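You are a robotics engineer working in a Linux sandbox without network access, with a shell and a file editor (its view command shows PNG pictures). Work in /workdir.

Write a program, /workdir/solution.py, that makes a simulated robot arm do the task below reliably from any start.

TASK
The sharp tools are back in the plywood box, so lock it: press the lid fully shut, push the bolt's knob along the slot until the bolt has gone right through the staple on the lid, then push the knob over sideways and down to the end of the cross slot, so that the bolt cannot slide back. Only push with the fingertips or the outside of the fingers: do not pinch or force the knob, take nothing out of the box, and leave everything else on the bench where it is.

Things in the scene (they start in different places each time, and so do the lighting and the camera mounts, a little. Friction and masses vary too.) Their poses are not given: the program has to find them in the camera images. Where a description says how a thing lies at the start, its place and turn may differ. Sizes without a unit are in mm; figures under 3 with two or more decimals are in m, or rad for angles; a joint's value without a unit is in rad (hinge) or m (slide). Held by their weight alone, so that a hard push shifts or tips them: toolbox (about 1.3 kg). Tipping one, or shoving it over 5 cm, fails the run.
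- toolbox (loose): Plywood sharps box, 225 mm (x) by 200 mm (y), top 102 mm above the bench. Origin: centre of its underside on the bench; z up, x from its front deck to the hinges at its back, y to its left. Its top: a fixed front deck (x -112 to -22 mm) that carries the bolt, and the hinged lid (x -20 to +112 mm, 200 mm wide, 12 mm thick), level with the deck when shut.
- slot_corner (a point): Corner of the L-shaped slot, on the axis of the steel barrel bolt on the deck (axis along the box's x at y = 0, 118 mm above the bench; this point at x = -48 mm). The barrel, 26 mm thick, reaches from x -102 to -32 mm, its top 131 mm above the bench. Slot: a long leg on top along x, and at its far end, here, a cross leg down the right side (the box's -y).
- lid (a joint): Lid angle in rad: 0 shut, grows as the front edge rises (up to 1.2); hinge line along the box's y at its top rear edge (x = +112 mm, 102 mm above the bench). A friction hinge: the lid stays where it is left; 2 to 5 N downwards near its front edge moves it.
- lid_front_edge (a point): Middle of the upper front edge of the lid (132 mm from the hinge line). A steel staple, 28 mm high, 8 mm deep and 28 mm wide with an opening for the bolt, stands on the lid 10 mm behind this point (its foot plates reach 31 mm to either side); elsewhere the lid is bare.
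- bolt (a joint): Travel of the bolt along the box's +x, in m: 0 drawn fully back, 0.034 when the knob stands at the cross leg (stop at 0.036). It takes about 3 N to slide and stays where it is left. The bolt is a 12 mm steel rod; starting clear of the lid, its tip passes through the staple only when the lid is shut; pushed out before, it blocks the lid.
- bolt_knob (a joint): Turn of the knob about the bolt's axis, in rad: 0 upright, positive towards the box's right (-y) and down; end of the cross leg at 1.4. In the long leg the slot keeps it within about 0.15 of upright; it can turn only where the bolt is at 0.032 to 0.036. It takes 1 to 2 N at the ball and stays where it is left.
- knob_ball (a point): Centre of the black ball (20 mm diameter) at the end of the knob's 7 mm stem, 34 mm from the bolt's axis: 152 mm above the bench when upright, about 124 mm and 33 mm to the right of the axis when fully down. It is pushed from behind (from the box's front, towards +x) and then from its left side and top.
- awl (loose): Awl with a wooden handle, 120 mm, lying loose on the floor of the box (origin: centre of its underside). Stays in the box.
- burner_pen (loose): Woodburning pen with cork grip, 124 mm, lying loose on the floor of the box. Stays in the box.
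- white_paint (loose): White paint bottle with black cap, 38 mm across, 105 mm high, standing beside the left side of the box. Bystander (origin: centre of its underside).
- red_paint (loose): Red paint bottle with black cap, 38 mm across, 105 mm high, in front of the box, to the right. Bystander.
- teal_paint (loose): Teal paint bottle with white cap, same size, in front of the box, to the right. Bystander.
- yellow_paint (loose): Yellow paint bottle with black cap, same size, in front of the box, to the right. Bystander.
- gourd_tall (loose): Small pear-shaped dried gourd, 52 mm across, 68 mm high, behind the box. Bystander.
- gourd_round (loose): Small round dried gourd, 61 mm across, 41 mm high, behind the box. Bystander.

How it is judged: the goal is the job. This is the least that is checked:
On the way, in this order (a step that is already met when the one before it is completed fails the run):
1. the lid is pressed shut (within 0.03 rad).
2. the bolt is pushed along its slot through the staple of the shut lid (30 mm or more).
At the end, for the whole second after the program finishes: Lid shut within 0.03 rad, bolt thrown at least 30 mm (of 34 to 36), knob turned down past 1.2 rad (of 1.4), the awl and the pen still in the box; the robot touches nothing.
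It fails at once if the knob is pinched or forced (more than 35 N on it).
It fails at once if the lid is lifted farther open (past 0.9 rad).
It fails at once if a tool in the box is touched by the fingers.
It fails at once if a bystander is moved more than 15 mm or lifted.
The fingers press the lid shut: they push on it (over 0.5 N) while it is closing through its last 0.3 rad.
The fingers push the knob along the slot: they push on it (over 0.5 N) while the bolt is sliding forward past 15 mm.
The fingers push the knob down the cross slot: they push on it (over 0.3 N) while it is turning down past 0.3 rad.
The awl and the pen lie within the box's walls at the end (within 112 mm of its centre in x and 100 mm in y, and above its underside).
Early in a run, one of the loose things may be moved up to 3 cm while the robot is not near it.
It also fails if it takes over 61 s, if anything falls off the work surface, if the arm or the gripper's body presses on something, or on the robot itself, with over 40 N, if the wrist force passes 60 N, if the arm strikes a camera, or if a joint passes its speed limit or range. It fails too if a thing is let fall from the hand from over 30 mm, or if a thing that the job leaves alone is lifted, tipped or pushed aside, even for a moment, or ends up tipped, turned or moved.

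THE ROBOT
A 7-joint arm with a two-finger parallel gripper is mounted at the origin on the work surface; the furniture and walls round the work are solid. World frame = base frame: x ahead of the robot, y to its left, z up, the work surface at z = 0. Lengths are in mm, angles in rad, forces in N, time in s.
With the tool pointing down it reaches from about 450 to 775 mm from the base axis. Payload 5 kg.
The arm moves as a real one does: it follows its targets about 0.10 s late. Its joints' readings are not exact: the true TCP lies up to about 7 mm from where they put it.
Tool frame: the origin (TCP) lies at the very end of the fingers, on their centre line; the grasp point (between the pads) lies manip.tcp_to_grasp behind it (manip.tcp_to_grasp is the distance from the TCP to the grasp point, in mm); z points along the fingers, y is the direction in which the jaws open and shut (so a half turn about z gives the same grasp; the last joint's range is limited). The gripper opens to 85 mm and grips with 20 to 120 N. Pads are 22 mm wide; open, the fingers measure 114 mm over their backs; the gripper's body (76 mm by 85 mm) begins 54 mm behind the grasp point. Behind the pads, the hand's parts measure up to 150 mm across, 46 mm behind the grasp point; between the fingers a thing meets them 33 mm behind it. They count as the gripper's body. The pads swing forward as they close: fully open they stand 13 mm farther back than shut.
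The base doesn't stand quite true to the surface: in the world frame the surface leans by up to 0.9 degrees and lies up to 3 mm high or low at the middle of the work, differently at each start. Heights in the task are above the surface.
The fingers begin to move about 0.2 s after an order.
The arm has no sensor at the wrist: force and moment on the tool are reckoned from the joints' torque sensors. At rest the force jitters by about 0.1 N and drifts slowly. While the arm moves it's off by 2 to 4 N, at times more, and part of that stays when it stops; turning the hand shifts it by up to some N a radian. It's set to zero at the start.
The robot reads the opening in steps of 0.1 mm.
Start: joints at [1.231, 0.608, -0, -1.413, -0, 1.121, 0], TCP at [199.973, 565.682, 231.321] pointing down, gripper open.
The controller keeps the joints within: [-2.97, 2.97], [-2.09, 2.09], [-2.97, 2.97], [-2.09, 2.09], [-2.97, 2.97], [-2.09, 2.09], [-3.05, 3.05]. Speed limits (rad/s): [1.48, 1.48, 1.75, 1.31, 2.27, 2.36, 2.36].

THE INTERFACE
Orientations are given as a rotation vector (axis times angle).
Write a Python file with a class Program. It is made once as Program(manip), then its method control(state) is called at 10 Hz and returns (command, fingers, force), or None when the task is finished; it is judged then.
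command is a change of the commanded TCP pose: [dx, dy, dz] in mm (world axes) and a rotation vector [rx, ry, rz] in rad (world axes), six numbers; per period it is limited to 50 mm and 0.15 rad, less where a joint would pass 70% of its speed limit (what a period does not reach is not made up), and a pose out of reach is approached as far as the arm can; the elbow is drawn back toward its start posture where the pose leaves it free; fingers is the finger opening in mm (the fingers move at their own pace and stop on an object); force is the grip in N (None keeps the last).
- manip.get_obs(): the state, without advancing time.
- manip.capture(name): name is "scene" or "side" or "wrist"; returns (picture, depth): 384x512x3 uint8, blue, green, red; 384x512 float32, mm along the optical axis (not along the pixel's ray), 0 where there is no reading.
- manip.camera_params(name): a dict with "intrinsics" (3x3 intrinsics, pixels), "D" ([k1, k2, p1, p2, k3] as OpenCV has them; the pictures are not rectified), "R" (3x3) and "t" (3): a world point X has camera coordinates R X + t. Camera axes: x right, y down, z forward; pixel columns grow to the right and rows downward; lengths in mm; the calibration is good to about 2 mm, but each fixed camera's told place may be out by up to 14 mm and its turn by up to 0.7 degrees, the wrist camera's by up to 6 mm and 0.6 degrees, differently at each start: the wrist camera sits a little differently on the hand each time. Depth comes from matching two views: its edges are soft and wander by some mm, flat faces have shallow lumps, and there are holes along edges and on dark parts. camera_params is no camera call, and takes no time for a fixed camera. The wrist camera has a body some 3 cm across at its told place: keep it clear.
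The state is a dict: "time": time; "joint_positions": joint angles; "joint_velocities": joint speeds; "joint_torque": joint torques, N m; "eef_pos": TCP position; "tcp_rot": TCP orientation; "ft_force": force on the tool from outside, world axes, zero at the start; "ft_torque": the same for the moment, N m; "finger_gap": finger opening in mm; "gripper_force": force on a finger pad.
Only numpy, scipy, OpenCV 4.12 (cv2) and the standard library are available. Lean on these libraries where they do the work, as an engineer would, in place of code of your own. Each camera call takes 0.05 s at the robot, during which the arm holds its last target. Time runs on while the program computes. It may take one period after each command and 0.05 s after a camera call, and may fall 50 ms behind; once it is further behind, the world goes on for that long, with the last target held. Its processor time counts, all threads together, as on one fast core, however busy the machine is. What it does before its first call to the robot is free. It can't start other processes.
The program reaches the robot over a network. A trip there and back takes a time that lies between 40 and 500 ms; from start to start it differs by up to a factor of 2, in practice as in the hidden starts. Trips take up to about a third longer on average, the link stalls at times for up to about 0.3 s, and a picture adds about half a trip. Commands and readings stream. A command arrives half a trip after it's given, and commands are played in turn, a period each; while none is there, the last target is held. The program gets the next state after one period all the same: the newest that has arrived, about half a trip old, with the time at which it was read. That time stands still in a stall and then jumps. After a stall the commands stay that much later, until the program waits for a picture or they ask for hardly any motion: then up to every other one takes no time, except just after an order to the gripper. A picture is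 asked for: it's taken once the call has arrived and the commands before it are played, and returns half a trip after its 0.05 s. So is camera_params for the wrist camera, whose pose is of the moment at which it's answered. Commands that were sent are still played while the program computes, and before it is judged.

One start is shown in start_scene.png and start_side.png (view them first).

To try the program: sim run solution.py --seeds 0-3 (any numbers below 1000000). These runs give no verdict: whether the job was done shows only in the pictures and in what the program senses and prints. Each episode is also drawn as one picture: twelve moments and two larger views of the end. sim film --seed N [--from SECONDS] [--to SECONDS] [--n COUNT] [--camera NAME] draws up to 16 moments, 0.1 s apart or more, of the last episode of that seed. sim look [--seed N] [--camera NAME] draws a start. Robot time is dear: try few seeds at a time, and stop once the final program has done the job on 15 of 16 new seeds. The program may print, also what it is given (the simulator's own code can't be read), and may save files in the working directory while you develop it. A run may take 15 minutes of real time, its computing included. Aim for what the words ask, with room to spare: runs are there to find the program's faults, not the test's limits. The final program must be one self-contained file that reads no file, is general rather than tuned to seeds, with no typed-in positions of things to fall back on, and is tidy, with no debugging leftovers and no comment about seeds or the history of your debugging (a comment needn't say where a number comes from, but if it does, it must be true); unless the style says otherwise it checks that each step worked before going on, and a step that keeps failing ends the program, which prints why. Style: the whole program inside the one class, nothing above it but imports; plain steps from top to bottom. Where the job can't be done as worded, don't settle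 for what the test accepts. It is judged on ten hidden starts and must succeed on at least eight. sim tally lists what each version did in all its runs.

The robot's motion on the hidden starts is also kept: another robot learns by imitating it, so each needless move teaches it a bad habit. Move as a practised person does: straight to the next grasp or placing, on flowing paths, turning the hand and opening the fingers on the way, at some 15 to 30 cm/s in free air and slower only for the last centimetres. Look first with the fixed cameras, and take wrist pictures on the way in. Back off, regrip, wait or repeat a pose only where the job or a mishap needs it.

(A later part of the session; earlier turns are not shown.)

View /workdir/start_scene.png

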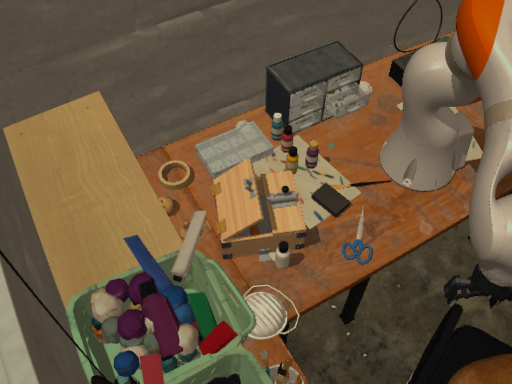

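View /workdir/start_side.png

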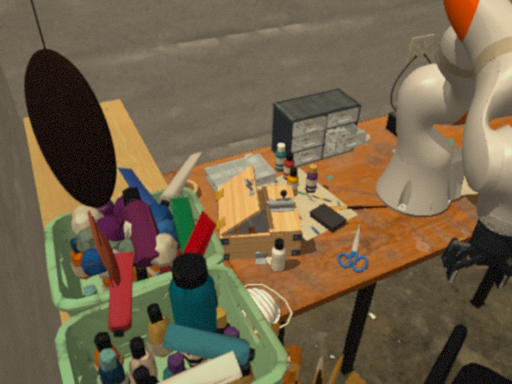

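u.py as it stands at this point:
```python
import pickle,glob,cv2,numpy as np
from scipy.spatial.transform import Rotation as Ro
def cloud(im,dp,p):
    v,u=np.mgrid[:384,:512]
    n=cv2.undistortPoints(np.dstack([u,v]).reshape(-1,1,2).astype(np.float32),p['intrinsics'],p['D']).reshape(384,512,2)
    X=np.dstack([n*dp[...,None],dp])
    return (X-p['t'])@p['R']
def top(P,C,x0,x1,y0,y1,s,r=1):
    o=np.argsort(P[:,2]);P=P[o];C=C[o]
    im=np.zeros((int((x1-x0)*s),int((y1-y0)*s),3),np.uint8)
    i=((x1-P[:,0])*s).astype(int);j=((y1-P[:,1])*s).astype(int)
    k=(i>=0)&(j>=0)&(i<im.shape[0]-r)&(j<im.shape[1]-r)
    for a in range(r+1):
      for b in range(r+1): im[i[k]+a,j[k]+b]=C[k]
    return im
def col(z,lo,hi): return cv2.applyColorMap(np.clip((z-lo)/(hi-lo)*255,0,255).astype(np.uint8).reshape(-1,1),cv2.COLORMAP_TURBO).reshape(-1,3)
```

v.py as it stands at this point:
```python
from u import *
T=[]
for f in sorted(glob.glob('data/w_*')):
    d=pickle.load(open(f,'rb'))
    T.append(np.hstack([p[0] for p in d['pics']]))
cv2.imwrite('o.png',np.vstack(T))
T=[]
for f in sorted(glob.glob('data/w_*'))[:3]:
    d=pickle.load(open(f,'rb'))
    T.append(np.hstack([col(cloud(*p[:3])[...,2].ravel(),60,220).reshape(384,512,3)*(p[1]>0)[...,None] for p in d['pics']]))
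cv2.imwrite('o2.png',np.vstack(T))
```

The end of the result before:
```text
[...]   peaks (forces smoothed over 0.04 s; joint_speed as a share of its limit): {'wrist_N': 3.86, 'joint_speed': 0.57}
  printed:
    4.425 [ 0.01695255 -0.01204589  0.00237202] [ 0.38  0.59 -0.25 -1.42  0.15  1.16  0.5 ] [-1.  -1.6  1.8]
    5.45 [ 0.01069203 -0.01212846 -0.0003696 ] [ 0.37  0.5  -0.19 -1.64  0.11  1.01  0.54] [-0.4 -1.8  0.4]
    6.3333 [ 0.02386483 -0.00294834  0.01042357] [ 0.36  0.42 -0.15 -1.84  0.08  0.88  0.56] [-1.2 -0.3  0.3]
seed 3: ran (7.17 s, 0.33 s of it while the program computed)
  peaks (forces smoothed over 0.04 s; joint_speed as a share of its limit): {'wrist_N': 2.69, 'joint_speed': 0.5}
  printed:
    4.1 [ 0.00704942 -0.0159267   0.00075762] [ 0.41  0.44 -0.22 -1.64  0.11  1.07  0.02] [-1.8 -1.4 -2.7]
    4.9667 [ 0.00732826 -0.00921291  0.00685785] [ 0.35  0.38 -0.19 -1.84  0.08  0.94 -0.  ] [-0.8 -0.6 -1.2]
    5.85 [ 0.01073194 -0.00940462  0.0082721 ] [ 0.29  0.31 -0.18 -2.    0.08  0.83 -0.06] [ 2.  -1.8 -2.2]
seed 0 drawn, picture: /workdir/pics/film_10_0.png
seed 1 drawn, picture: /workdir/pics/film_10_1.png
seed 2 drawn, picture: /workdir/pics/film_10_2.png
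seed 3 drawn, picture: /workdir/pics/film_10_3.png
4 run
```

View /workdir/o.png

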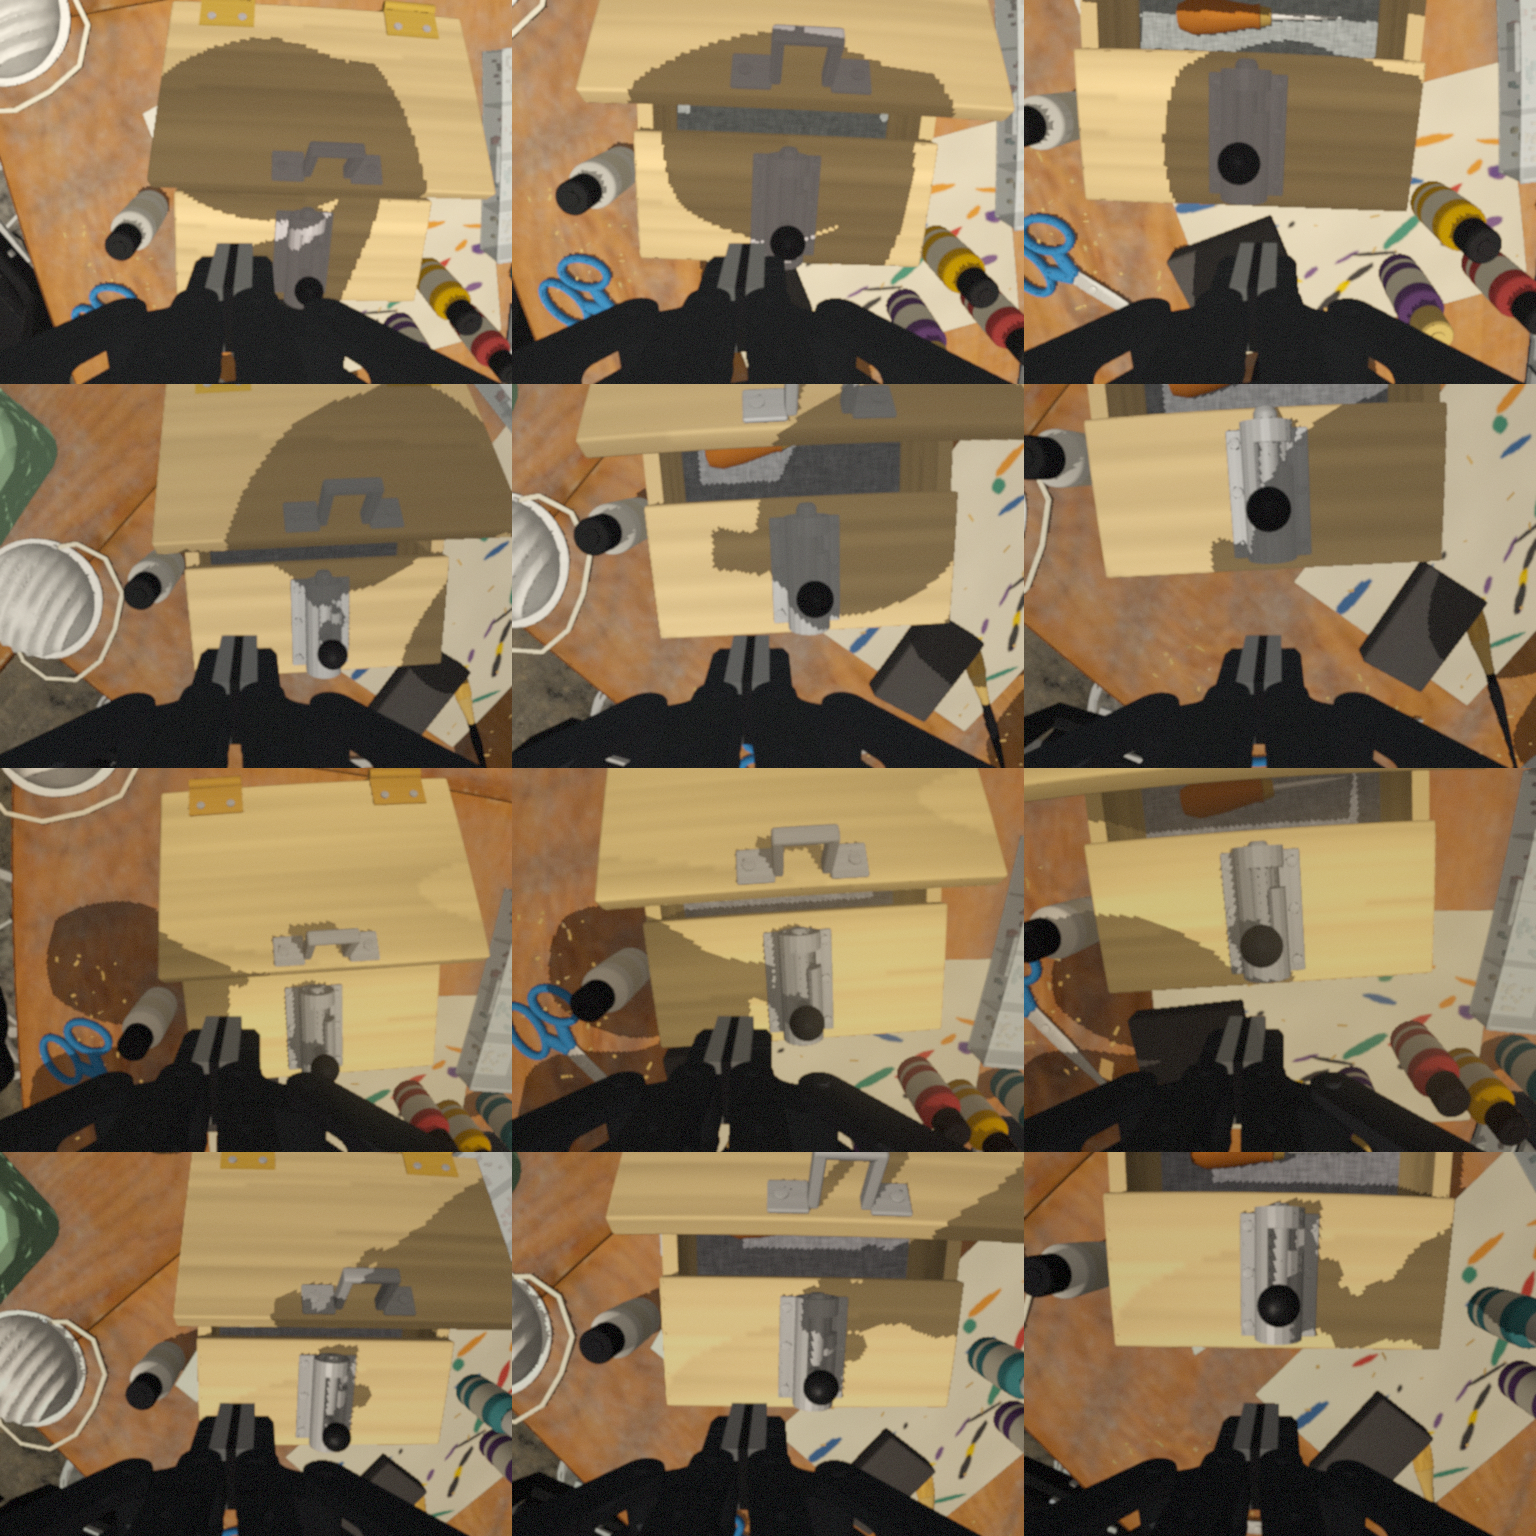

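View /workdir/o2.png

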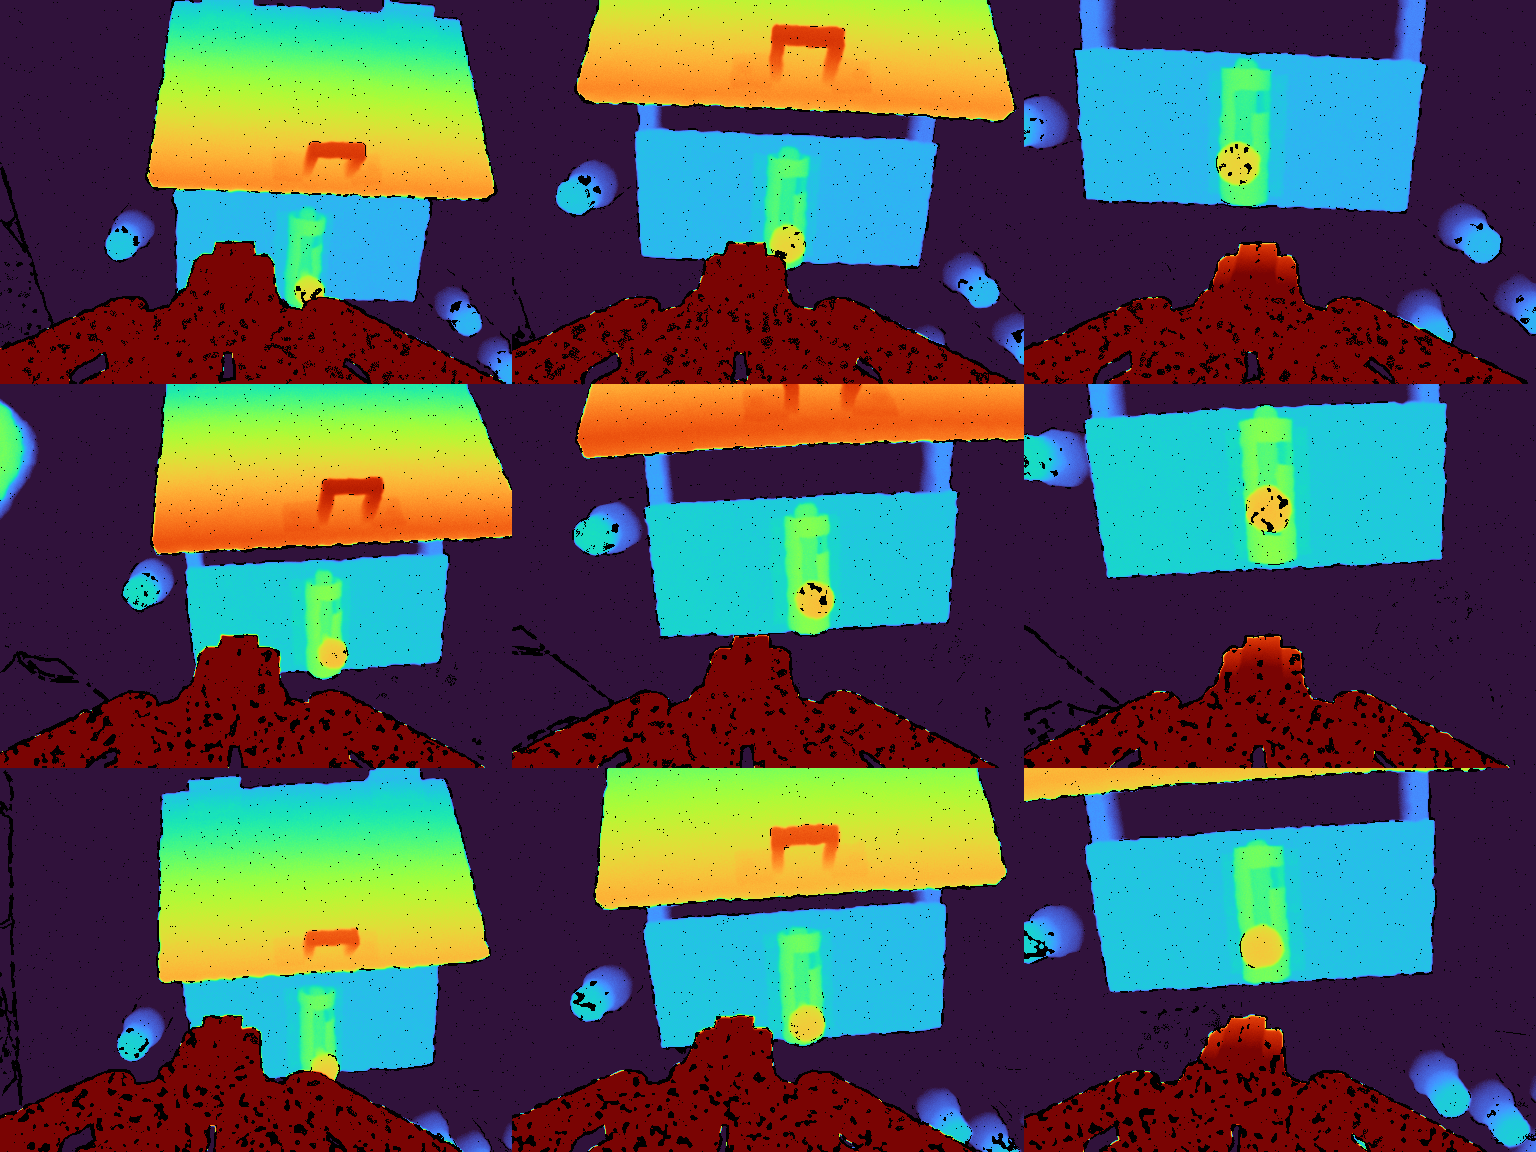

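```bash
cd /workdir; cat > v.py <<'E'
from u import *
T=[];U=[];V=[]
for f in sorted(glob.glob('data/w_*')):
    d=pickle.load(open(f,'rb'))
    im,dp,p,st=d['pics'][2]
    R=Ro.from_rotvec(st['tcp_rot']).as_matrix()
    P=(cloud(im,dp,p)-st['eef_pos'])@R
    k=(dp>0)&(P[...,2]<15)&(abs(P[...,0])<30)
    Q=P[k];print(d['box'],st['finger_gap'])
    for z in range(-44,8,4):
        q=Q[(Q[:,2]>z)&(Q[:,2]<z+4)&(abs(Q[:,1])<30)]
        if len(q)>5: print(z,len(q),np.percentile(q[:,0],[10,50,90]).round(1),np.percentile(q[:,1],[1,99]).round(1))
    T.append(top(np.c_[-Q[:,2],Q[:,1],Q[:,0]],col(Q[:,0],0,25),-10,70,-35,35,6,1))
    V.append(top(np.c_[-Q[:,2],Q[:,0],Q[:,1]],col(abs(Q[:,1]),0,35),-10,70,-35,35,6,1))
    U.append(cv2.resize((255*(im[230:330,190:295]/255)**.6).astype(np.uint8),None,fx=4,fy=4,interpolation=cv2.INTER_NEAREST))
cv2.imwrite('o.png',np.vstack([np.hstack(T),np.hstack(V),np.hstack(U)]))
E
python3 v.py
```

View /workdir/o.png

View /workdir/pics/film_10_3.png

```text
(np.float64(528.0), np.float64(72.0), np.float64(0.1308996938995747)) 0.0
-44 580 [-4.1  8.  12.9] [-23.8  24.5]
-40 771 [-5.2 10.3 12.1] [-21.4  16.1]
-36 367 [ 8.5 11.8 12.3] [-25.3  22.3]
-32 442 [ 7.7 11.7 12.3] [-12.8  13.6]
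-28 450 [ 7.5  9.6 12.3] [-13.7  15.2]
-24 396 [ 7.4  8.7 12.2] [-15.   15.5]
-20 368 [ 7.5  9.6 12. ] [-14.4  13.1]
-16 340 [ 7.6 10.4 11.9] [-14.3  13.4]
-12 209 [ 7.  11.2 11.8] [-15.1  18.6]
-8 68 [ 3.2 10.1 11.2] [-24.2  13.6]
-4 37 [-9.   6.3  9.8] [-22.5  22.5]
0 26 [0.3 3.2 8.5] [-19.1  13. ]
4 11 [-9.2  0.7  2.7] [-23.3  14.7]
(np.float64(536.0), np.float64(104.0), np.float64(-0.5235987755982988)) 0.0
-44 484 [-6.7  7.2  9.7] [-24.7  26.7]
-40 801 [-9.2  6.2  8.7] [-18.7  21.1]
-36 377 [5.2 8.4 9. ] [-21.2  23.9]
-32 438 [4.  8.1 8.9] [-12.4  17.7]
-28 430 [4.2 8.1 9.1] [-12.3  20.8]
-24 417 [4.2 7.9 9.1] [-12.5  19.8]
-20 332 [3.9 6.8 8.9] [-15.6  22.3]
-16 320 [4.1 5.2 8.6] [-12.1  15.5]
-12 208 [3.8 7.8 8.4] [-12.9  18. ]
-8 72 [-4.1  5.2  7.9] [-17.7  17.8]
-4 29 [-1.   5.7  6.4] [-17.7  15.9]
0 29 [-15.8  -1.9   3.7] [-16.3  24.1]
4 16 [-21.2  -2.7   2. ] [-17.7  20.7]
(np.float64(536.0), np.float64(96.0), np.float64(0.39269908169872414)) 0.0
-44 497 [-5.2  9.  10.9] [-25.5  26.4]
-40 766 [-6.4  7.2  9.7] [-18.7  19. ]
-36 349 [7.  9.3 9.9] [-22.1  13.8]
-32 382 [5.4 9.2 9.9] [-22.2  18.8]
-28 441 [5.1 7.5 9.8] [-18.1  10.1]
-24 377 [4.8 9.  9.9] [-17.9   9. ]
-20 339 [4.6 8.8 9.9] [-18.8  13.4]
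-16 316 [4.6 6.  9.6] [-20.1   8.6]
-12 235 [4.4 8.8 9.4] [-17.9   8.7]
-8 92 [2.3 8.4 9.1] [-21.3   9.1]
-4 30 [0.3 6.7 7.9] [-20.7  13.8]
0 27 [-1.4  2.1  5.6] [-21.7   7.9]
4 25 [-7.1 -1.2  4. ] [-24.6   8.3]
(np.float64(568.0), np.float64(72.0), np.float64(-0.39269908169872414)) 0.0
-44 715 [-0.5  7.6  9.5] [-26.4  25.1]
-40 642 [-10.2   3.3   7.9] [-24.5  22.2]
-36 434 [-2.5  6.9  7.6] [-23.7  24.5]
-32 332 [3.  7.  7.6] [-23.7  20.6]
-28 425 [2.9 6.6 7.5] [-18.2  13.2]
-24 436 [2.9 6.3 7.6] [-12.9  13.4]
-20 389 [2.8 5.4 7.6] [-15.6  13.5]
-16 357 [2.9 4.  7.5] [-13.2  14.1]
-12 303 [3.  6.4 7.5] [-13.7  13.4]
-8 180 [1.3 7.  7.5] [-13.8  16.9]
-4 61 [-9.   4.4  6.8] [-17.3  22.1]
0 27 [-11.2  -0.7   4.7] [-14.4  17. ]
4 18 [-12.9  -0.3   3.4] [-18.6  17.2]
```

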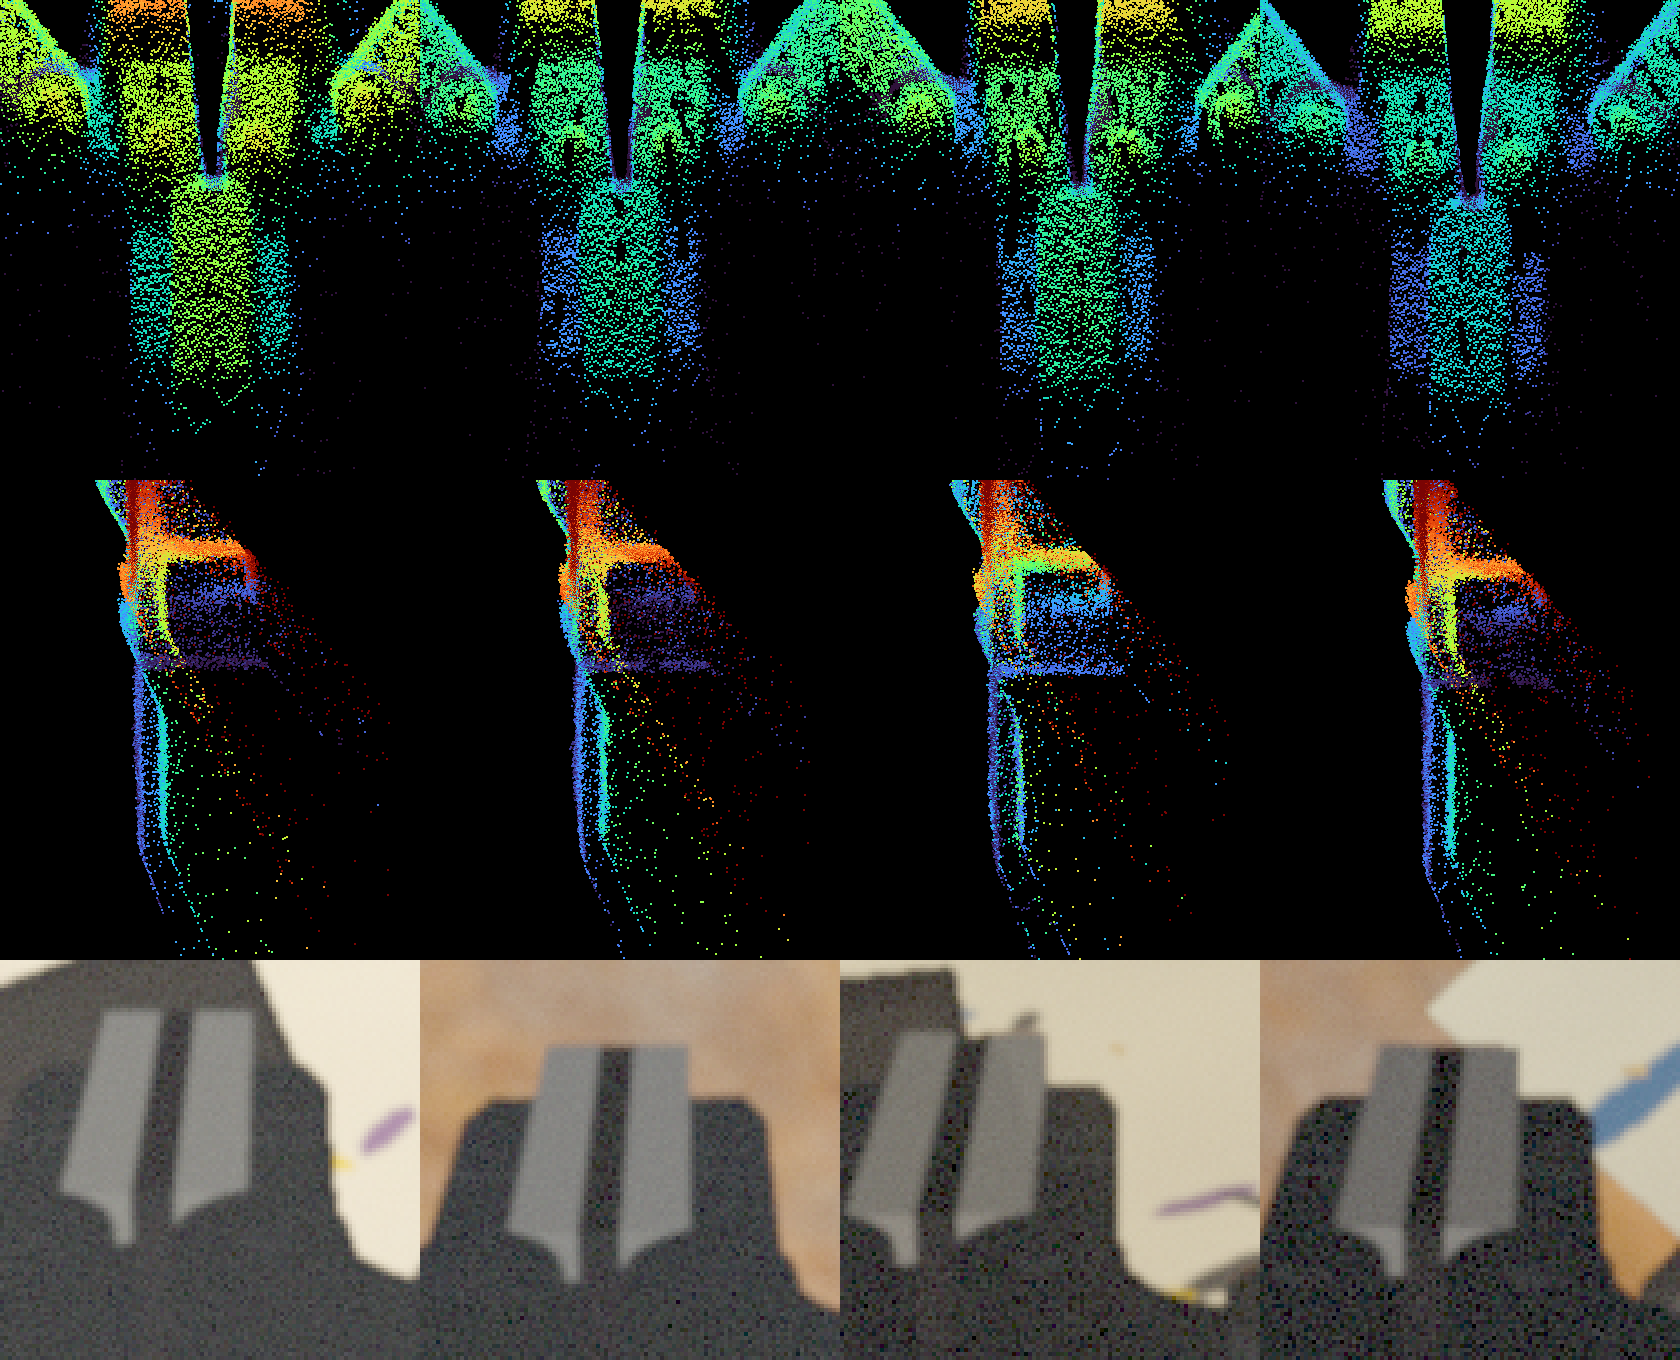

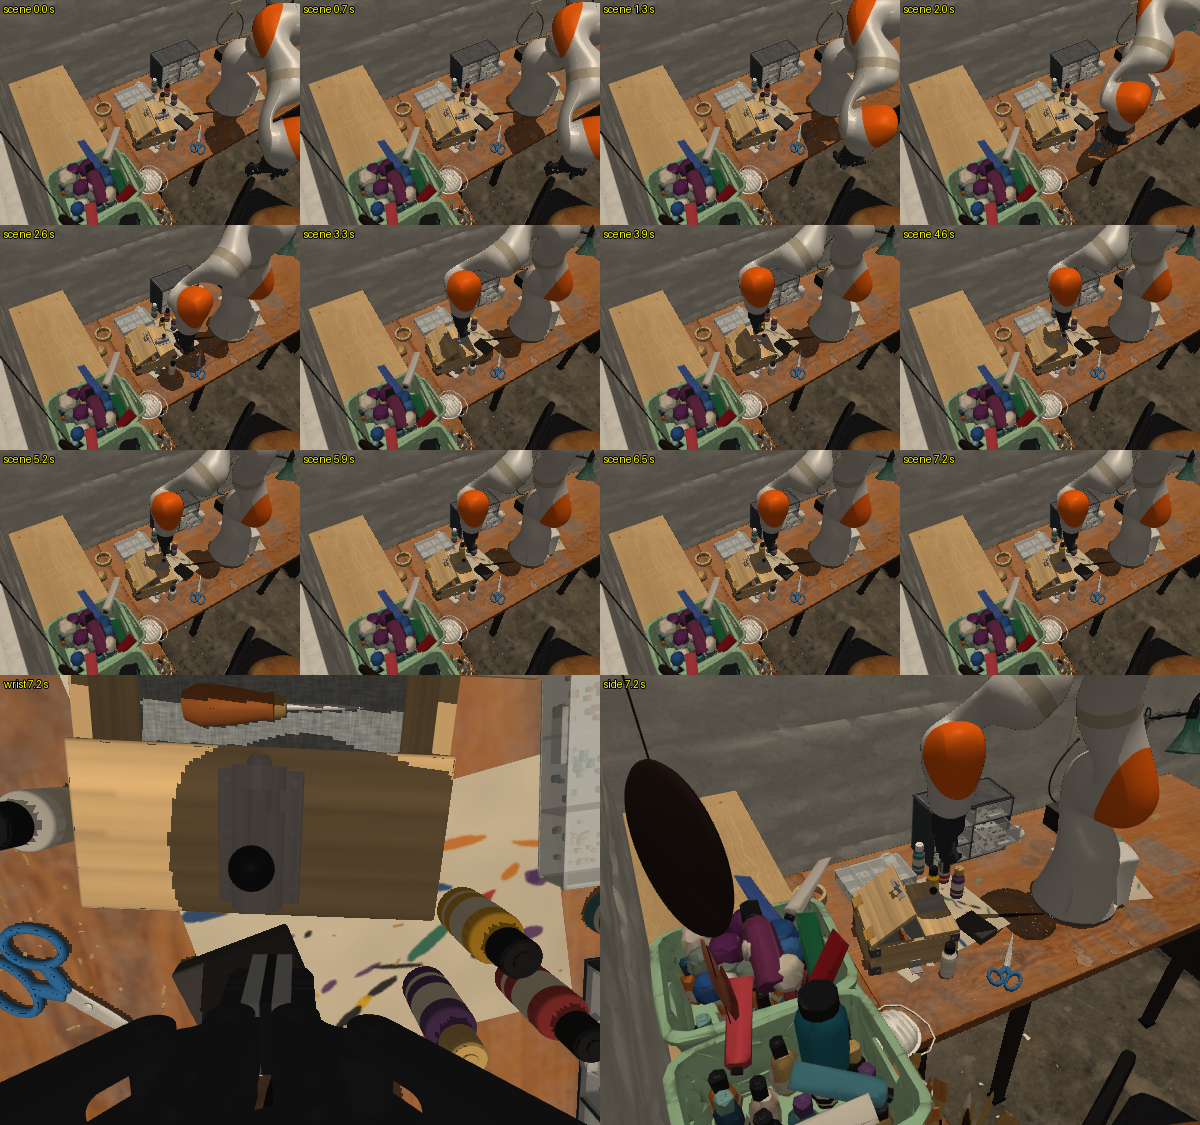

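```bash
cd /workdir; cat > solution.py <<'E'
import cv2
import numpy as np
from scipy.interpolate import CubicHermiteSpline, PchipInterpolator
from scipy.optimize import least_squares
from scipy.spatial.transform import Rotation
from scipy.special import expit


class Program:
    """Shuts the toolbox's lid, throws its bolt and turns the knob down, all with shut fingers.

    Lengths are in mm. Paths are written in the box's frame. The hand points down, its camera
    towards the hinges: the side of the pads pushes along x, the back of a finger along -y.
    """

    PERIOD = 0.1
    TRIES = 3

    # The box.
    TOP = 102.0
    HALF_LENGTH, HALF_WIDTH = 112.5, 100.0
    DECK_END = -22.0
    HINGE_X = 112.0
    STAPLE_X, STAPLE_TOP = -10.0, 130.0
    AXIS_Z = 118.0
    KNOB_HOME_X, BOLT_STOP = -82.0, 36.0
    STEM, BALL = 34.0, 10.0
    KNOB_STOP = 1.4

    # The shut fingertips, from the TCP.
    PAD_SIDE = 11.0
    FINGER_BACK = 14.0
    HAND_DOWN = Rotation.from_euler("x", np.pi)

    # Where the fingertips work.
    PRESS_RADIUS, PRESS_Y = 110.0, 55.0
    PUSH_Z = 143.0

    class Failure(Exception):
        """A step that cannot be completed."""

    def __init__(self, manip):
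        self.manip = manip
        self.steps = self.lock_box()

    def control(self, state):
        self.state = state
        try:
            return next(self.steps, None)
        except self.Failure as why:
            print(f"Stopped: {why}")
            return None

    # ------------------------------------------------------------------ the job

    def lock_box(self):
        self.take_pose()
        self.read_wrist_camera()
        self.find_box()

        # Come in over the deck, shutting the fingers on the way, and measure the box from there.
        yield from self.move([((-45, self.PRESS_Y, 245), 240)])
        yield from self.look()
        self.calibrate_on_fingers()
        self.measure_box()

        # 1. Press the lid shut, and check it on the way to the back of the knob.
        lid = self.measure_lid()
        for _ in range(self.TRIES):
            yield from self.press_lid(lid)
            yield from self.look()
            self.measure_box()
            lid = self.measure_lid()
            if lid < 0.02:
                break
        else:
            raise self.Failure(f"the lid stays {lid:.2f} rad open")

        # 2. Push the bolt home, and check it from the knob's left side.
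        ball = self.measure_ball()
        for _ in range(self.TRIES):
            yield from self.push_bolt(ball)
            yield from self.look()
            self.measure_staple()
            ball = self.measure_ball()
            bolt = ball[0] - self.KNOB_HOME_X
            if bolt > 33:
                break
        else:
            raise self.Failure(f"the bolt goes no farther than {bolt:.0f} mm")

        # 3. Push the knob over and down, and check it from above.
        for _ in range(self.TRIES):
            yield from self.turn_knob(ball)
            yield from self.look()
            self.measure_staple()
            ball = self.measure_ball()
            turn = self.knob_turn(ball)
            if turn > 1.3:
                break
        else:
            raise self.Failure(f"the knob turns no farther than {turn:.2f} rad")

        print(f"Locked: lid {self.measure_lid():.3f} rad, bolt {ball[0] - self.KNOB_HOME_X:.1f} mm, "
              f"knob {turn:.2f} rad")

    def press_lid(self, lid):
        """Follow the lid's arc down beside the staple, then cross over to behind the knob."""
        def on_lid(angle):
            return (self.HINGE_X - self.PRESS_RADIUS * np.cos(angle) + self.PAD_SIDE, self.PRESS_Y,
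                    self.TOP + self.PRESS_RADIUS * np.sin(angle))

        above = np.add(on_lid(lid), (0, 0, 30))
        above[2] = max(above[2], self.here()[2] - 25)
        path = [(above, 160), (on_lid(lid + 0.04), 110)]
        path += [(on_lid(angle), 90) for angle in np.arange(lid - 0.1, 0.12, -0.15)]
        path += [(on_lid(0.05), 70), (on_lid(0.0), 25)]
        yield from self.move(path)
        yield from self.hold(5)
        for i in range(3):
            yield from self.move([(self.here() - (0, 0, 0.7), 10)])
            yield from self.hold(5)
        x, y, _ = on_lid(0)
        yield from self.move([((x - 10, y, 145), 160), ((-55, 35, 180), 200),
                              ((self.behind(self.KNOB_HOME_X), 0, 180), 160)])

    def push_bolt(self, ball):
        """Drop behind the ball, push it to the stop, then swing round to its left side."""
        z = self.PUSH_Z
        home = self.KNOB_HOME_X + self.BOLT_STOP
        end = home - self.BALL - self.PAD_SIDE + 0.5
        y = ball[1]
        yield from self.move([((self.behind(ball[0]), y, z + 6), 110),
                              ((ball[0] - self.BALL - self.PAD_SIDE - 1, y, z), 50),
                              ((end - 5, y, z), 50), ((end, y, z), 20)])
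        yield from self.hold(1)
        yield from self.move([((end - 5, y + 3, z), 40), ((end - 2, y + 21, z), 90),
                              ((home - 1, y + self.BALL + self.FINGER_BACK + 6, z), 90)])

    def turn_knob(self, ball):
        """Sweep the ball over with the back of a finger, press it down with the tip, and lift."""
        x = ball[0]
        end_y = -self.STEM * np.sin(self.KNOB_STOP)
        end_z = self.AXIS_Z + self.STEM * np.cos(self.KNOB_STOP) + self.BALL
        yield from self.move([((x, 10, 144), 50), ((x, -8, 145), 55), ((x, -21, 143), 50),
                              ((x, end_y + 4, end_z + 4), 40), ((x, end_y + 3, end_z), 18)])
        yield from self.hold(5)
        yield from self.move([((x, end_y + 3, end_z + 20), 100), ((x - 30, end_y + 10, 195), 160)])

    def behind(self, ball_x):
        return ball_x - self.BALL - self.PAD_SIDE - 7

    def knob_turn(self, ball):
        return np.arctan2(-ball[1], ball[2] - self.AXIS_Z)

    # ------------------------------------------------------------------ motion

    def take_pose(self):
        """Take the resting arm's reading as the commanded pose."""
        state = self.manip.get_obs()
        self.pos = np.array(state["eef_pos"], float)
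        self.rot = Rotation.from_rotvec(state["tcp_rot"])

    def here(self):
        return self.box_rot.inv().apply(self.pos - self.box_pos)

    def hold(self, periods):
        for _ in range(periods):
            yield np.zeros(6), 0.0, 20.0

    def move(self, path):
        """Flow through (point, speed) pairs from rest to rest, squaring the hand to the box."""
        points = np.array([self.here()] + [point for point, _ in path], float)
        spans = np.linalg.norm(np.diff(points, axis=0), axis=1) / [speed for _, speed in path]
        spans[[0, -1]] += 0.08
        times = np.r_[0, np.cumsum(np.maximum(spans, 0.02))]
        slopes = PchipInterpolator(times, points).derivative()(times)
        slopes[[0, -1]] = 0
        share = np.linspace(0, 1, int(np.ceil(times[-1] / self.PERIOD)) + 1)
        targets = self.box_rot.apply(CubicHermiteSpline(times, points, slopes)(share * times[-1]))
        square = self.box_rot * self.HAND_DOWN
        turn = (square * self.rot.inv()).as_rotvec()
        for target, part in zip(targets[1:] + self.box_pos, np.diff(share ** 2 * (3 - 2 * share))):
            step, self.pos = target - self.pos, target
            self.rot = Rotation.from_rotvec(turn * part) * self.rot
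            yield np.r_[step, turn * part], 0.0, 20.0

    # ------------------------------------------------------------------ the fixed cameras

    @staticmethod
    def pixel_rays(params, stride=1):
        """Every pixel's ray in the camera's frame, scaled to unit depth."""
        rows, cols = np.mgrid[0:384:stride, 0:512:stride]
        pixels = np.dstack([cols, rows]).reshape(-1, 1, 2).astype(np.float32)
        flat = cv2.undistortPoints(pixels, params["intrinsics"], np.asarray(params["D"])).reshape(-1, 2)
        return np.c_[flat, np.ones(len(flat))]

    @staticmethod
    def fit_plane(points, height, bands):
        """Plane z = a x + b y + c through the points near a height, in ever narrower bands."""
        rows = np.c_[points[:, :2], np.ones(len(points))]
        plane = np.array([0.0, 0.0, height])
        for band in bands:
            near = np.abs(rows @ plane - points[:, 2]) < band
            plane = np.linalg.lstsq(rows[near], points[near, 2], rcond=None)[0]
        return plane

    def find_box(self):
        """Rough pose of the box, from the first fixed camera that sees it well."""
        for name in ("scene", "side"):
            params = self.manip.camera_params(name)
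            depth = self.manip.capture(name)[1][::2, ::2].ravel()
            points = ((self.pixel_rays(params, 2) * depth[:, None] - params["t"]) @ params["R"])[depth > 0]
            reach = np.hypot(points[:, 0], points[:, 1])
            points = points[(reach > 250) & (reach < 900) & (points[:, 2] < 260)]
            bench = points[np.abs(points[:, 2]) < 45]
            plane = self.fit_plane(bench, np.median(bench[:, 2]), (15, 10, 6, 5))
            points[:, 2] -= points[:, :2] @ plane[:2] + plane[2]
            score, x, y, yaw = self.match_box(points)
            if score > 0.5:
                self.box_pos = np.array([x, y, 0.0])
                self.box_rot = Rotation.from_euler("z", yaw)
                return
        raise self.Failure("neither fixed camera shows the box")

    def match_box(self, points):
        """Slide a template (flat deck, raised lid, clear rim) over the bench's height map."""
        cell = 10.0
        corner = points[:, :2].min(axis=0)
        index = ((points[:, :2] - corner) / cell).astype(int)
        height = np.full(index.max(axis=0) + 1, -np.inf)
        np.maximum.at(height, tuple(index.T), points[:, 2])
        seen = np.isfinite(height)
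        maps = [np.where(np.abs(height - self.TOP) < 13, 1.0, -0.5 * seen),
                np.where((height > self.TOP + 3) & (height < 230), 1.0, -1.0 * seen),
                -1.0 * (height > 80)]
        u, v = np.mgrid[-18:19, -18:19] * cell
        best = (-np.inf,)
        for yaw in np.radians(np.arange(-80, 81, 8)):
            x, y = u * np.cos(yaw) + v * np.sin(yaw), np.abs(v * np.cos(yaw) - u * np.sin(yaw))
            top = (np.abs(x) < self.HALF_LENGTH) & (y < self.HALF_WIDTH)
            rim = (np.abs(x) < self.HALF_LENGTH + 25) & (y < self.HALF_WIDTH + 25) & ~top
            masks = [top & (x < self.DECK_END), top & (x > 10), rim]
            score = sum(cv2.filter2D(np.float32(a), -1, np.float32(mask), borderType=cv2.BORDER_CONSTANT)
                        for a, mask in zip(maps, masks)) / (masks[0].sum() + masks[1].sum())
            peak = np.array(np.unravel_index(score.argmax(), score.shape))
            best = max(best, (score.max(), *(corner + (peak + 0.5) * cell), yaw))
        return best

    # ------------------------------------------------------------------ the wrist camera

    def read_wrist_camera(self):
        """The wrist camera's place and rays in the tool's frame."""
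        params = self.manip.camera_params("wrist")
        self.eye = self.rot.inv().apply(-params["R"].T @ params["t"] - self.pos)
        self.rays = self.pixel_rays(params) @ params["R"] @ self.rot.as_matrix()

    def look(self):
        """Take a wrist picture at rest; keep its points as offsets from the camera."""
        for _ in range(2 * self.TRIES):
            yield from self.hold(2)
            depth = self.manip.capture("wrist")[1].ravel()
            if np.abs(self.manip.get_obs()["joint_velocities"]).max() < 0.02:
                self.take_pose()
                self.sight = (self.rays * depth[:, None])[depth > 0]
                return
        raise self.Failure("the arm does not come to rest")

    def calibrate_on_fingers(self):
        """Shift the camera's told place so that the pads are seen where they really are."""
        points = self.sight + self.eye
        x, y, z = points.T
        pads = points[(z > -30) & (z < -12) & (np.abs(y) < 20) & (x > -5) & (x < 25)]
        if len(pads) < 300:
            raise self.Failure("the wrist camera does not show the shut fingers")
        face = pads[np.abs(pads[:, 0] - np.percentile(pads[:, 0], 80)) < 1.5]
        side, middle = np.median(face[:, 0]), np.percentile(face[:, 1], [5, 95]).mean()

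        # The pads end where the rays that cross the plane of their side start to pass them.
        towards = self.sight[self.sight[:, 0] < -10]
        share = (side - self.eye[0]) / towards[:, 0]
        cross = self.eye + towards * share[:, None]
        strip = (np.abs(cross[:, 1] - middle) < 5) & (np.abs(cross[:, 2]) < 15)
        end = np.quantile(cross[strip, 2], np.mean(share[strip] > 0.9))
        self.eye = self.eye - (side - self.PAD_SIDE, middle, end)

    def view(self):
        """The last picture's points, less the hand's own, and the camera, in the box's frame."""
        points = self.sight + self.eye
        x, y, z = points.T
        hand = (np.abs(x) < 28) & (z < -32) | (np.abs(x) < 13) & (np.abs(y) < 16) & (z < 2)
        turn = (self.box_rot.inv() * self.rot).as_matrix()
        return points[~hand] @ turn.T + self.here(), turn @ self.eye + self.here()

    def shift_box(self, offset, rotvec=(0, 0, 0)):
        self.box_pos = self.box_pos + self.box_rot.apply(offset)
        self.box_rot = self.box_rot * Rotation.from_rotvec(rotvec)

    def measure_box(self):
        """Refine the box's pose on the plane and the outline of its deck."""
        points, _ = self.view()
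        x, y, z = points.T
        deck = points[(x > -150) & (x < -25) & (np.abs(y) < 130) & (np.abs(z - self.TOP) < 20)][::3]
        if len(deck) < 500:
            raise self.Failure("the wrist camera does not show the deck")
        counts, edges = np.histogram(deck[:, 2], 10)
        a, b, c = self.fit_plane(deck, edges[counts.argmax():][:2].mean(), (5, 3, 2, 1.5))
        self.shift_box((a * self.TOP, b * self.TOP, c - self.TOP), (b, -a, 0))

        # Rays that stop at the deck's level cross it inside the outline; those that pass, outside.
        points, eye = self.view()
        points = points[points[:, 2] < self.TOP + 3][::2]
        cross = (eye + (points - eye) * ((self.TOP - eye[2]) / (points[:, 2:] - eye[2])))[:, :2]
        passed = points[:, 2] < self.TOP - 4

        def in_box(pose, flat):
            cos, sin = np.cos(pose[2]), np.sin(pose[2])
            return (flat - pose[:2]) @ np.array([[cos, -sin], [sin, cos]])

        def outside(flat):
            return np.maximum(-self.HALF_LENGTH - flat[:, 0], np.abs(flat[:, 1]) - self.HALF_WIDTH)

        pose = np.zeros(3)
        for blur in (12, 4, 1):
            flat = in_box(pose, cross)
            near = np.flatnonzero((np.abs(outside(flat)) < 5 * blur) & (flat[:, 0] < self.DECK_END - 3 * blur))
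            near = near[::len(near) // 2500 + 1]
            fit = least_squares(lambda p: expit(outside(in_box(p, cross[near])) / blur) - passed[near],
                                pose, x_scale=(1, 1, 0.01), max_nfev=15)
            pose = fit.x
        if np.mean(np.abs(fit.fun) > 0.5) > 0.2:
            raise self.Failure("the deck's outline does not fit the wrist picture")
        self.shift_box((pose[0], pose[1], 0), (0, 0, pose[2]))

    def measure_staple(self):
        """Follow any slip of the box on the staple's top, as the hand hides the deck's edge."""
        points, _ = self.view()
        x, y, z = points.T
        top = points[(np.abs(x - self.STAPLE_X) < 14) & (np.abs(y) < 25) & (np.abs(z - self.STAPLE_TOP) < 2)]
        if len(top) < 100:
            raise self.Failure("the wrist camera does not show the staple")
        middle = np.percentile(top[:, :2], [10, 90], axis=0).mean(axis=0)
        self.shift_box((middle[0] - self.STAPLE_X, middle[1], 0))

    def measure_lid(self):
        """The lid's angle, from its bare top on either side of the staple."""
        points, _ = self.view()
        back, side, up = self.HINGE_X - points[:, 0], np.abs(points[:, 1]), points[:, 2] - self.TOP
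        radius = np.hypot(back, up)
        top = (side > 36) & (side < 85) & (radius > 50) & (radius < 128) & (up > -4) & (back > 0)
        if top.sum() < 200:
            raise self.Failure("the wrist camera does not show the lid")
        return np.median(np.arctan2(up[top], back[top]))

    def measure_ball(self):
        """Centre of the knob's ball: a sphere fitted to what stands off the barrel."""
        points, eye = self.view()
        x, y, z = points.T
        radius = np.hypot(y, z - self.AXIS_Z)
        cap = points[(x > -100) & (x < -30) & (y < 18) & (z > self.AXIS_Z) & (radius > 25) & (radius < 48)]
        if len(cap) < 100:
            raise self.Failure("the wrist camera does not show the knob")
        guess = np.median(cap, axis=0)
        guess += 0.7 * self.BALL * (guess - eye) / np.linalg.norm(guess - eye)
        return least_squares(lambda centre: np.linalg.norm(cap - centre, axis=1) - self.BALL,
                             guess, loss="cauchy", f_scale=0.5).x
E
cat > wrap.txt <<'E'

import pickle,time as _t
_P=Program
class Program(_P):
    def __init__(s,m):
        super().__init__(m); s.L=[];s.pics=[];s.ev=[]
        for n in ('measure_lid','measure_ball','match_box','measure_box','measure_staple','calibrate_on_fingers'): s._w(n)
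    def _w(s,n):
        f=getattr(s,n)
        def g(*a):
            e=s.eye.copy();b=getattr(s,'box_pos',None);br=getattr(s,'box_rot',None)
            r=f(*a)
            if n=='calibrate_on_fingers': o=s.eye-e
            elif r is None: o=np.r_[br.inv().apply(s.box_pos+s.box_rot.apply([-50,0,102])-b-br.apply([-50,0,102])),np.degrees((br.inv()*s.box_rot).as_rotvec())]
            else: o=r
            s.ev.append('%s %s'%(n.replace('measure_',''),np.round(o,3 if n=='measure_lid' else 2).tolist())); return r
        setattr(s,n,g)
    def take_pose(s):
        p=getattr(s,'pos',None); super().take_pose()
        if p is not None: s.ev.append('\n t%.1f d%.2f'%(s.manip.get_obs()['time'],np.linalg.norm(p-s.pos)))
    def look(s):
        yield from super().look()
        s.pics.append(dict(sight=s.sight.astype(np.float32),eye=s.eye,pos=s.pos,rot=s.rot,box_pos=s.box_pos,box_rot=s.box_rot))
    def control(s,st):
        r=super().control(st)
        if hasattr(s,'box_pos'): s.L.append((st,s.here(),s.box_pos,s.box_rot))
        if r is None:
            nm='data/r_%d.pkl'%(_t.time()*1000)
            print(nm,' | '.join(s.ev),'\n q4min %.2f'%min(l[0]['joint_positions'][3] for l in s.L))
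            pickle.dump(dict(L=s.L,pics=s.pics),open(nm,'wb'))
        return r
E
cat > off.py <<'E'
from u import *
from solution import Program
import time
for f in sorted(glob.glob('data/w_*')):
    d=pickle.load(open(f,'rb'))
    for im,dp,p,st in d['pics']:
        class M:
            def camera_params(s,n): return p
            def get_obs(s): return st
        P=Program(M());P.take_pose();P.read_wrist_camera();dd=dp.ravel();P.sight=(P.rays*dd[:,None])[dd>0]
        x,y,yaw=d['box'];P.box_pos=np.array([x,y,0.])+np.r_[np.random.uniform(-30,30,2),0];P.box_rot=Ro.from_euler('z',yaw)
        e=P.eye.copy();t=time.process_time();P.calibrate_on_fingers();P.measure_box()
        try: l=P.measure_lid()
        except Exception: l=-1
        print((P.eye-e).round(1),(P.box_pos+P.box_rot.apply([-50,0,102])).round(1),np.degrees(P.box_rot.as_rotvec()).round(2),round(l,3),P.measure_ball().round(1),round(time.process_time()-t,2))
for f in sorted(glob.glob('data/c_*')):
    d=pickle.load(open(f,'rb'))
    for c in ('scene','side'):
        class M:
            def camera_params(s,n): return d[c][2]
            def capture(s,n): return d[c][:2]
        P=Program(M());m=P.match_box;P.match_box=lambda p:(print(np.round(m(p),2)),m(p))[1];P.find_box()
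E
OMP_NUM_THREADS=1 python3 off.py
```

```text
[-0.9  0.1  6.6] [474.6  77.   92.5] [ 0.84 -0.49  5.26] 0.627 [-7.730e+01  1.000e-01  1.521e+02] 0.11
[-0.9 -0.   7.5] [475.1  76.1  91.9] [ 0.8  -0.52  4.93] 0.627 [-77.2   0.6 152.1] 0.16
[-0.8  0.   7.3] [474.7  76.1  92.4] [ 0.76 -0.54  4.93] -1 [-76.1   0.2 152. ] 0.19
[ 2.5 -1.7  7.9] [508.3 123.3  97.3] [  1.26   0.14 -27.28] 0.687 [-74.   -0.9 151.5] 0.18
[ 2.4 -1.8  7.2] [507.9 122.8  97.9] [  1.31   0.44 -27.39] 0.693 [-74.9  -0.5 151.8] 0.18
[ 2.4 -1.8  8. ] [507.1 122.2  97.2] [  1.23   0.38 -27.29] -1 [-74.1   0.  152.1] 0.2
[1.5 4.1 6.5] [485.2  76.2  95.4] [ 0.62  0.96 25.76] 0.528 [-80.1  -1.6 151.9] 0.15
[1.5 4.1 6.3] [485.7  74.9  95.6] [ 0.58  1.   26.29] 0.531 [-7.930e+01  1.000e-01  1.518e+02] 0.15
[1.6 4.2 6.3] [485.9  74.3  95.8] [ 0.54  0.98 25.95] 0.355 [-79.5   0.2 151.9] 0.16
[ 3.7 -0.6  3.3] [529.1  82.8  95.8] [  0.8    0.44 -24.23] 0.672 [-81.3  -1.  151.8] 0.16
[ 3.7 -0.5  3.3] [527.8  82.5  95.9] [  0.69   0.18 -23.63] 0.681 [-79.6  -0.4 152. ] 0.15
[ 3.8 -0.4  3.2] [527.6  82.   95.9] [  0.64   0.28 -23.42] -1 [-79.    0.2 152. ] 0.11
[6.4000e-01 5.2715e+02 6.9680e+01 1.4000e-01]
[  0.6  522.69  82.39   0.  ]
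[  0.68 536.69 100.95  -0.56]
[ 5.2000e-01  5.5291e+02  1.0291e+02 -5.6000e-01]
[ 6.7000e-01  5.7248e+02  7.7520e+01 -4.2000e-01]
[ 5.6000e-01  5.9403e+02  7.1210e+01 -4.2000e-01]
[6.6000e-01 5.3596e+02 8.9580e+01 4.2000e-01]
[5.6000e-01 5.2463e+02 9.2370e+01 4.2000e-01]
[ 6.7000e-01  5.6926e+02  7.9470e+01 -4.2000e-01]
[ 5.5000e-01  5.7678e+02  6.5730e+01 -4.2000e-01]
[ 6.9000e-01  5.8942e+02  6.3590e+01 -1.4000e-01]
[ 6.5000e-01  5.7859e+02  6.6960e+01 -2.8000e-01]
```

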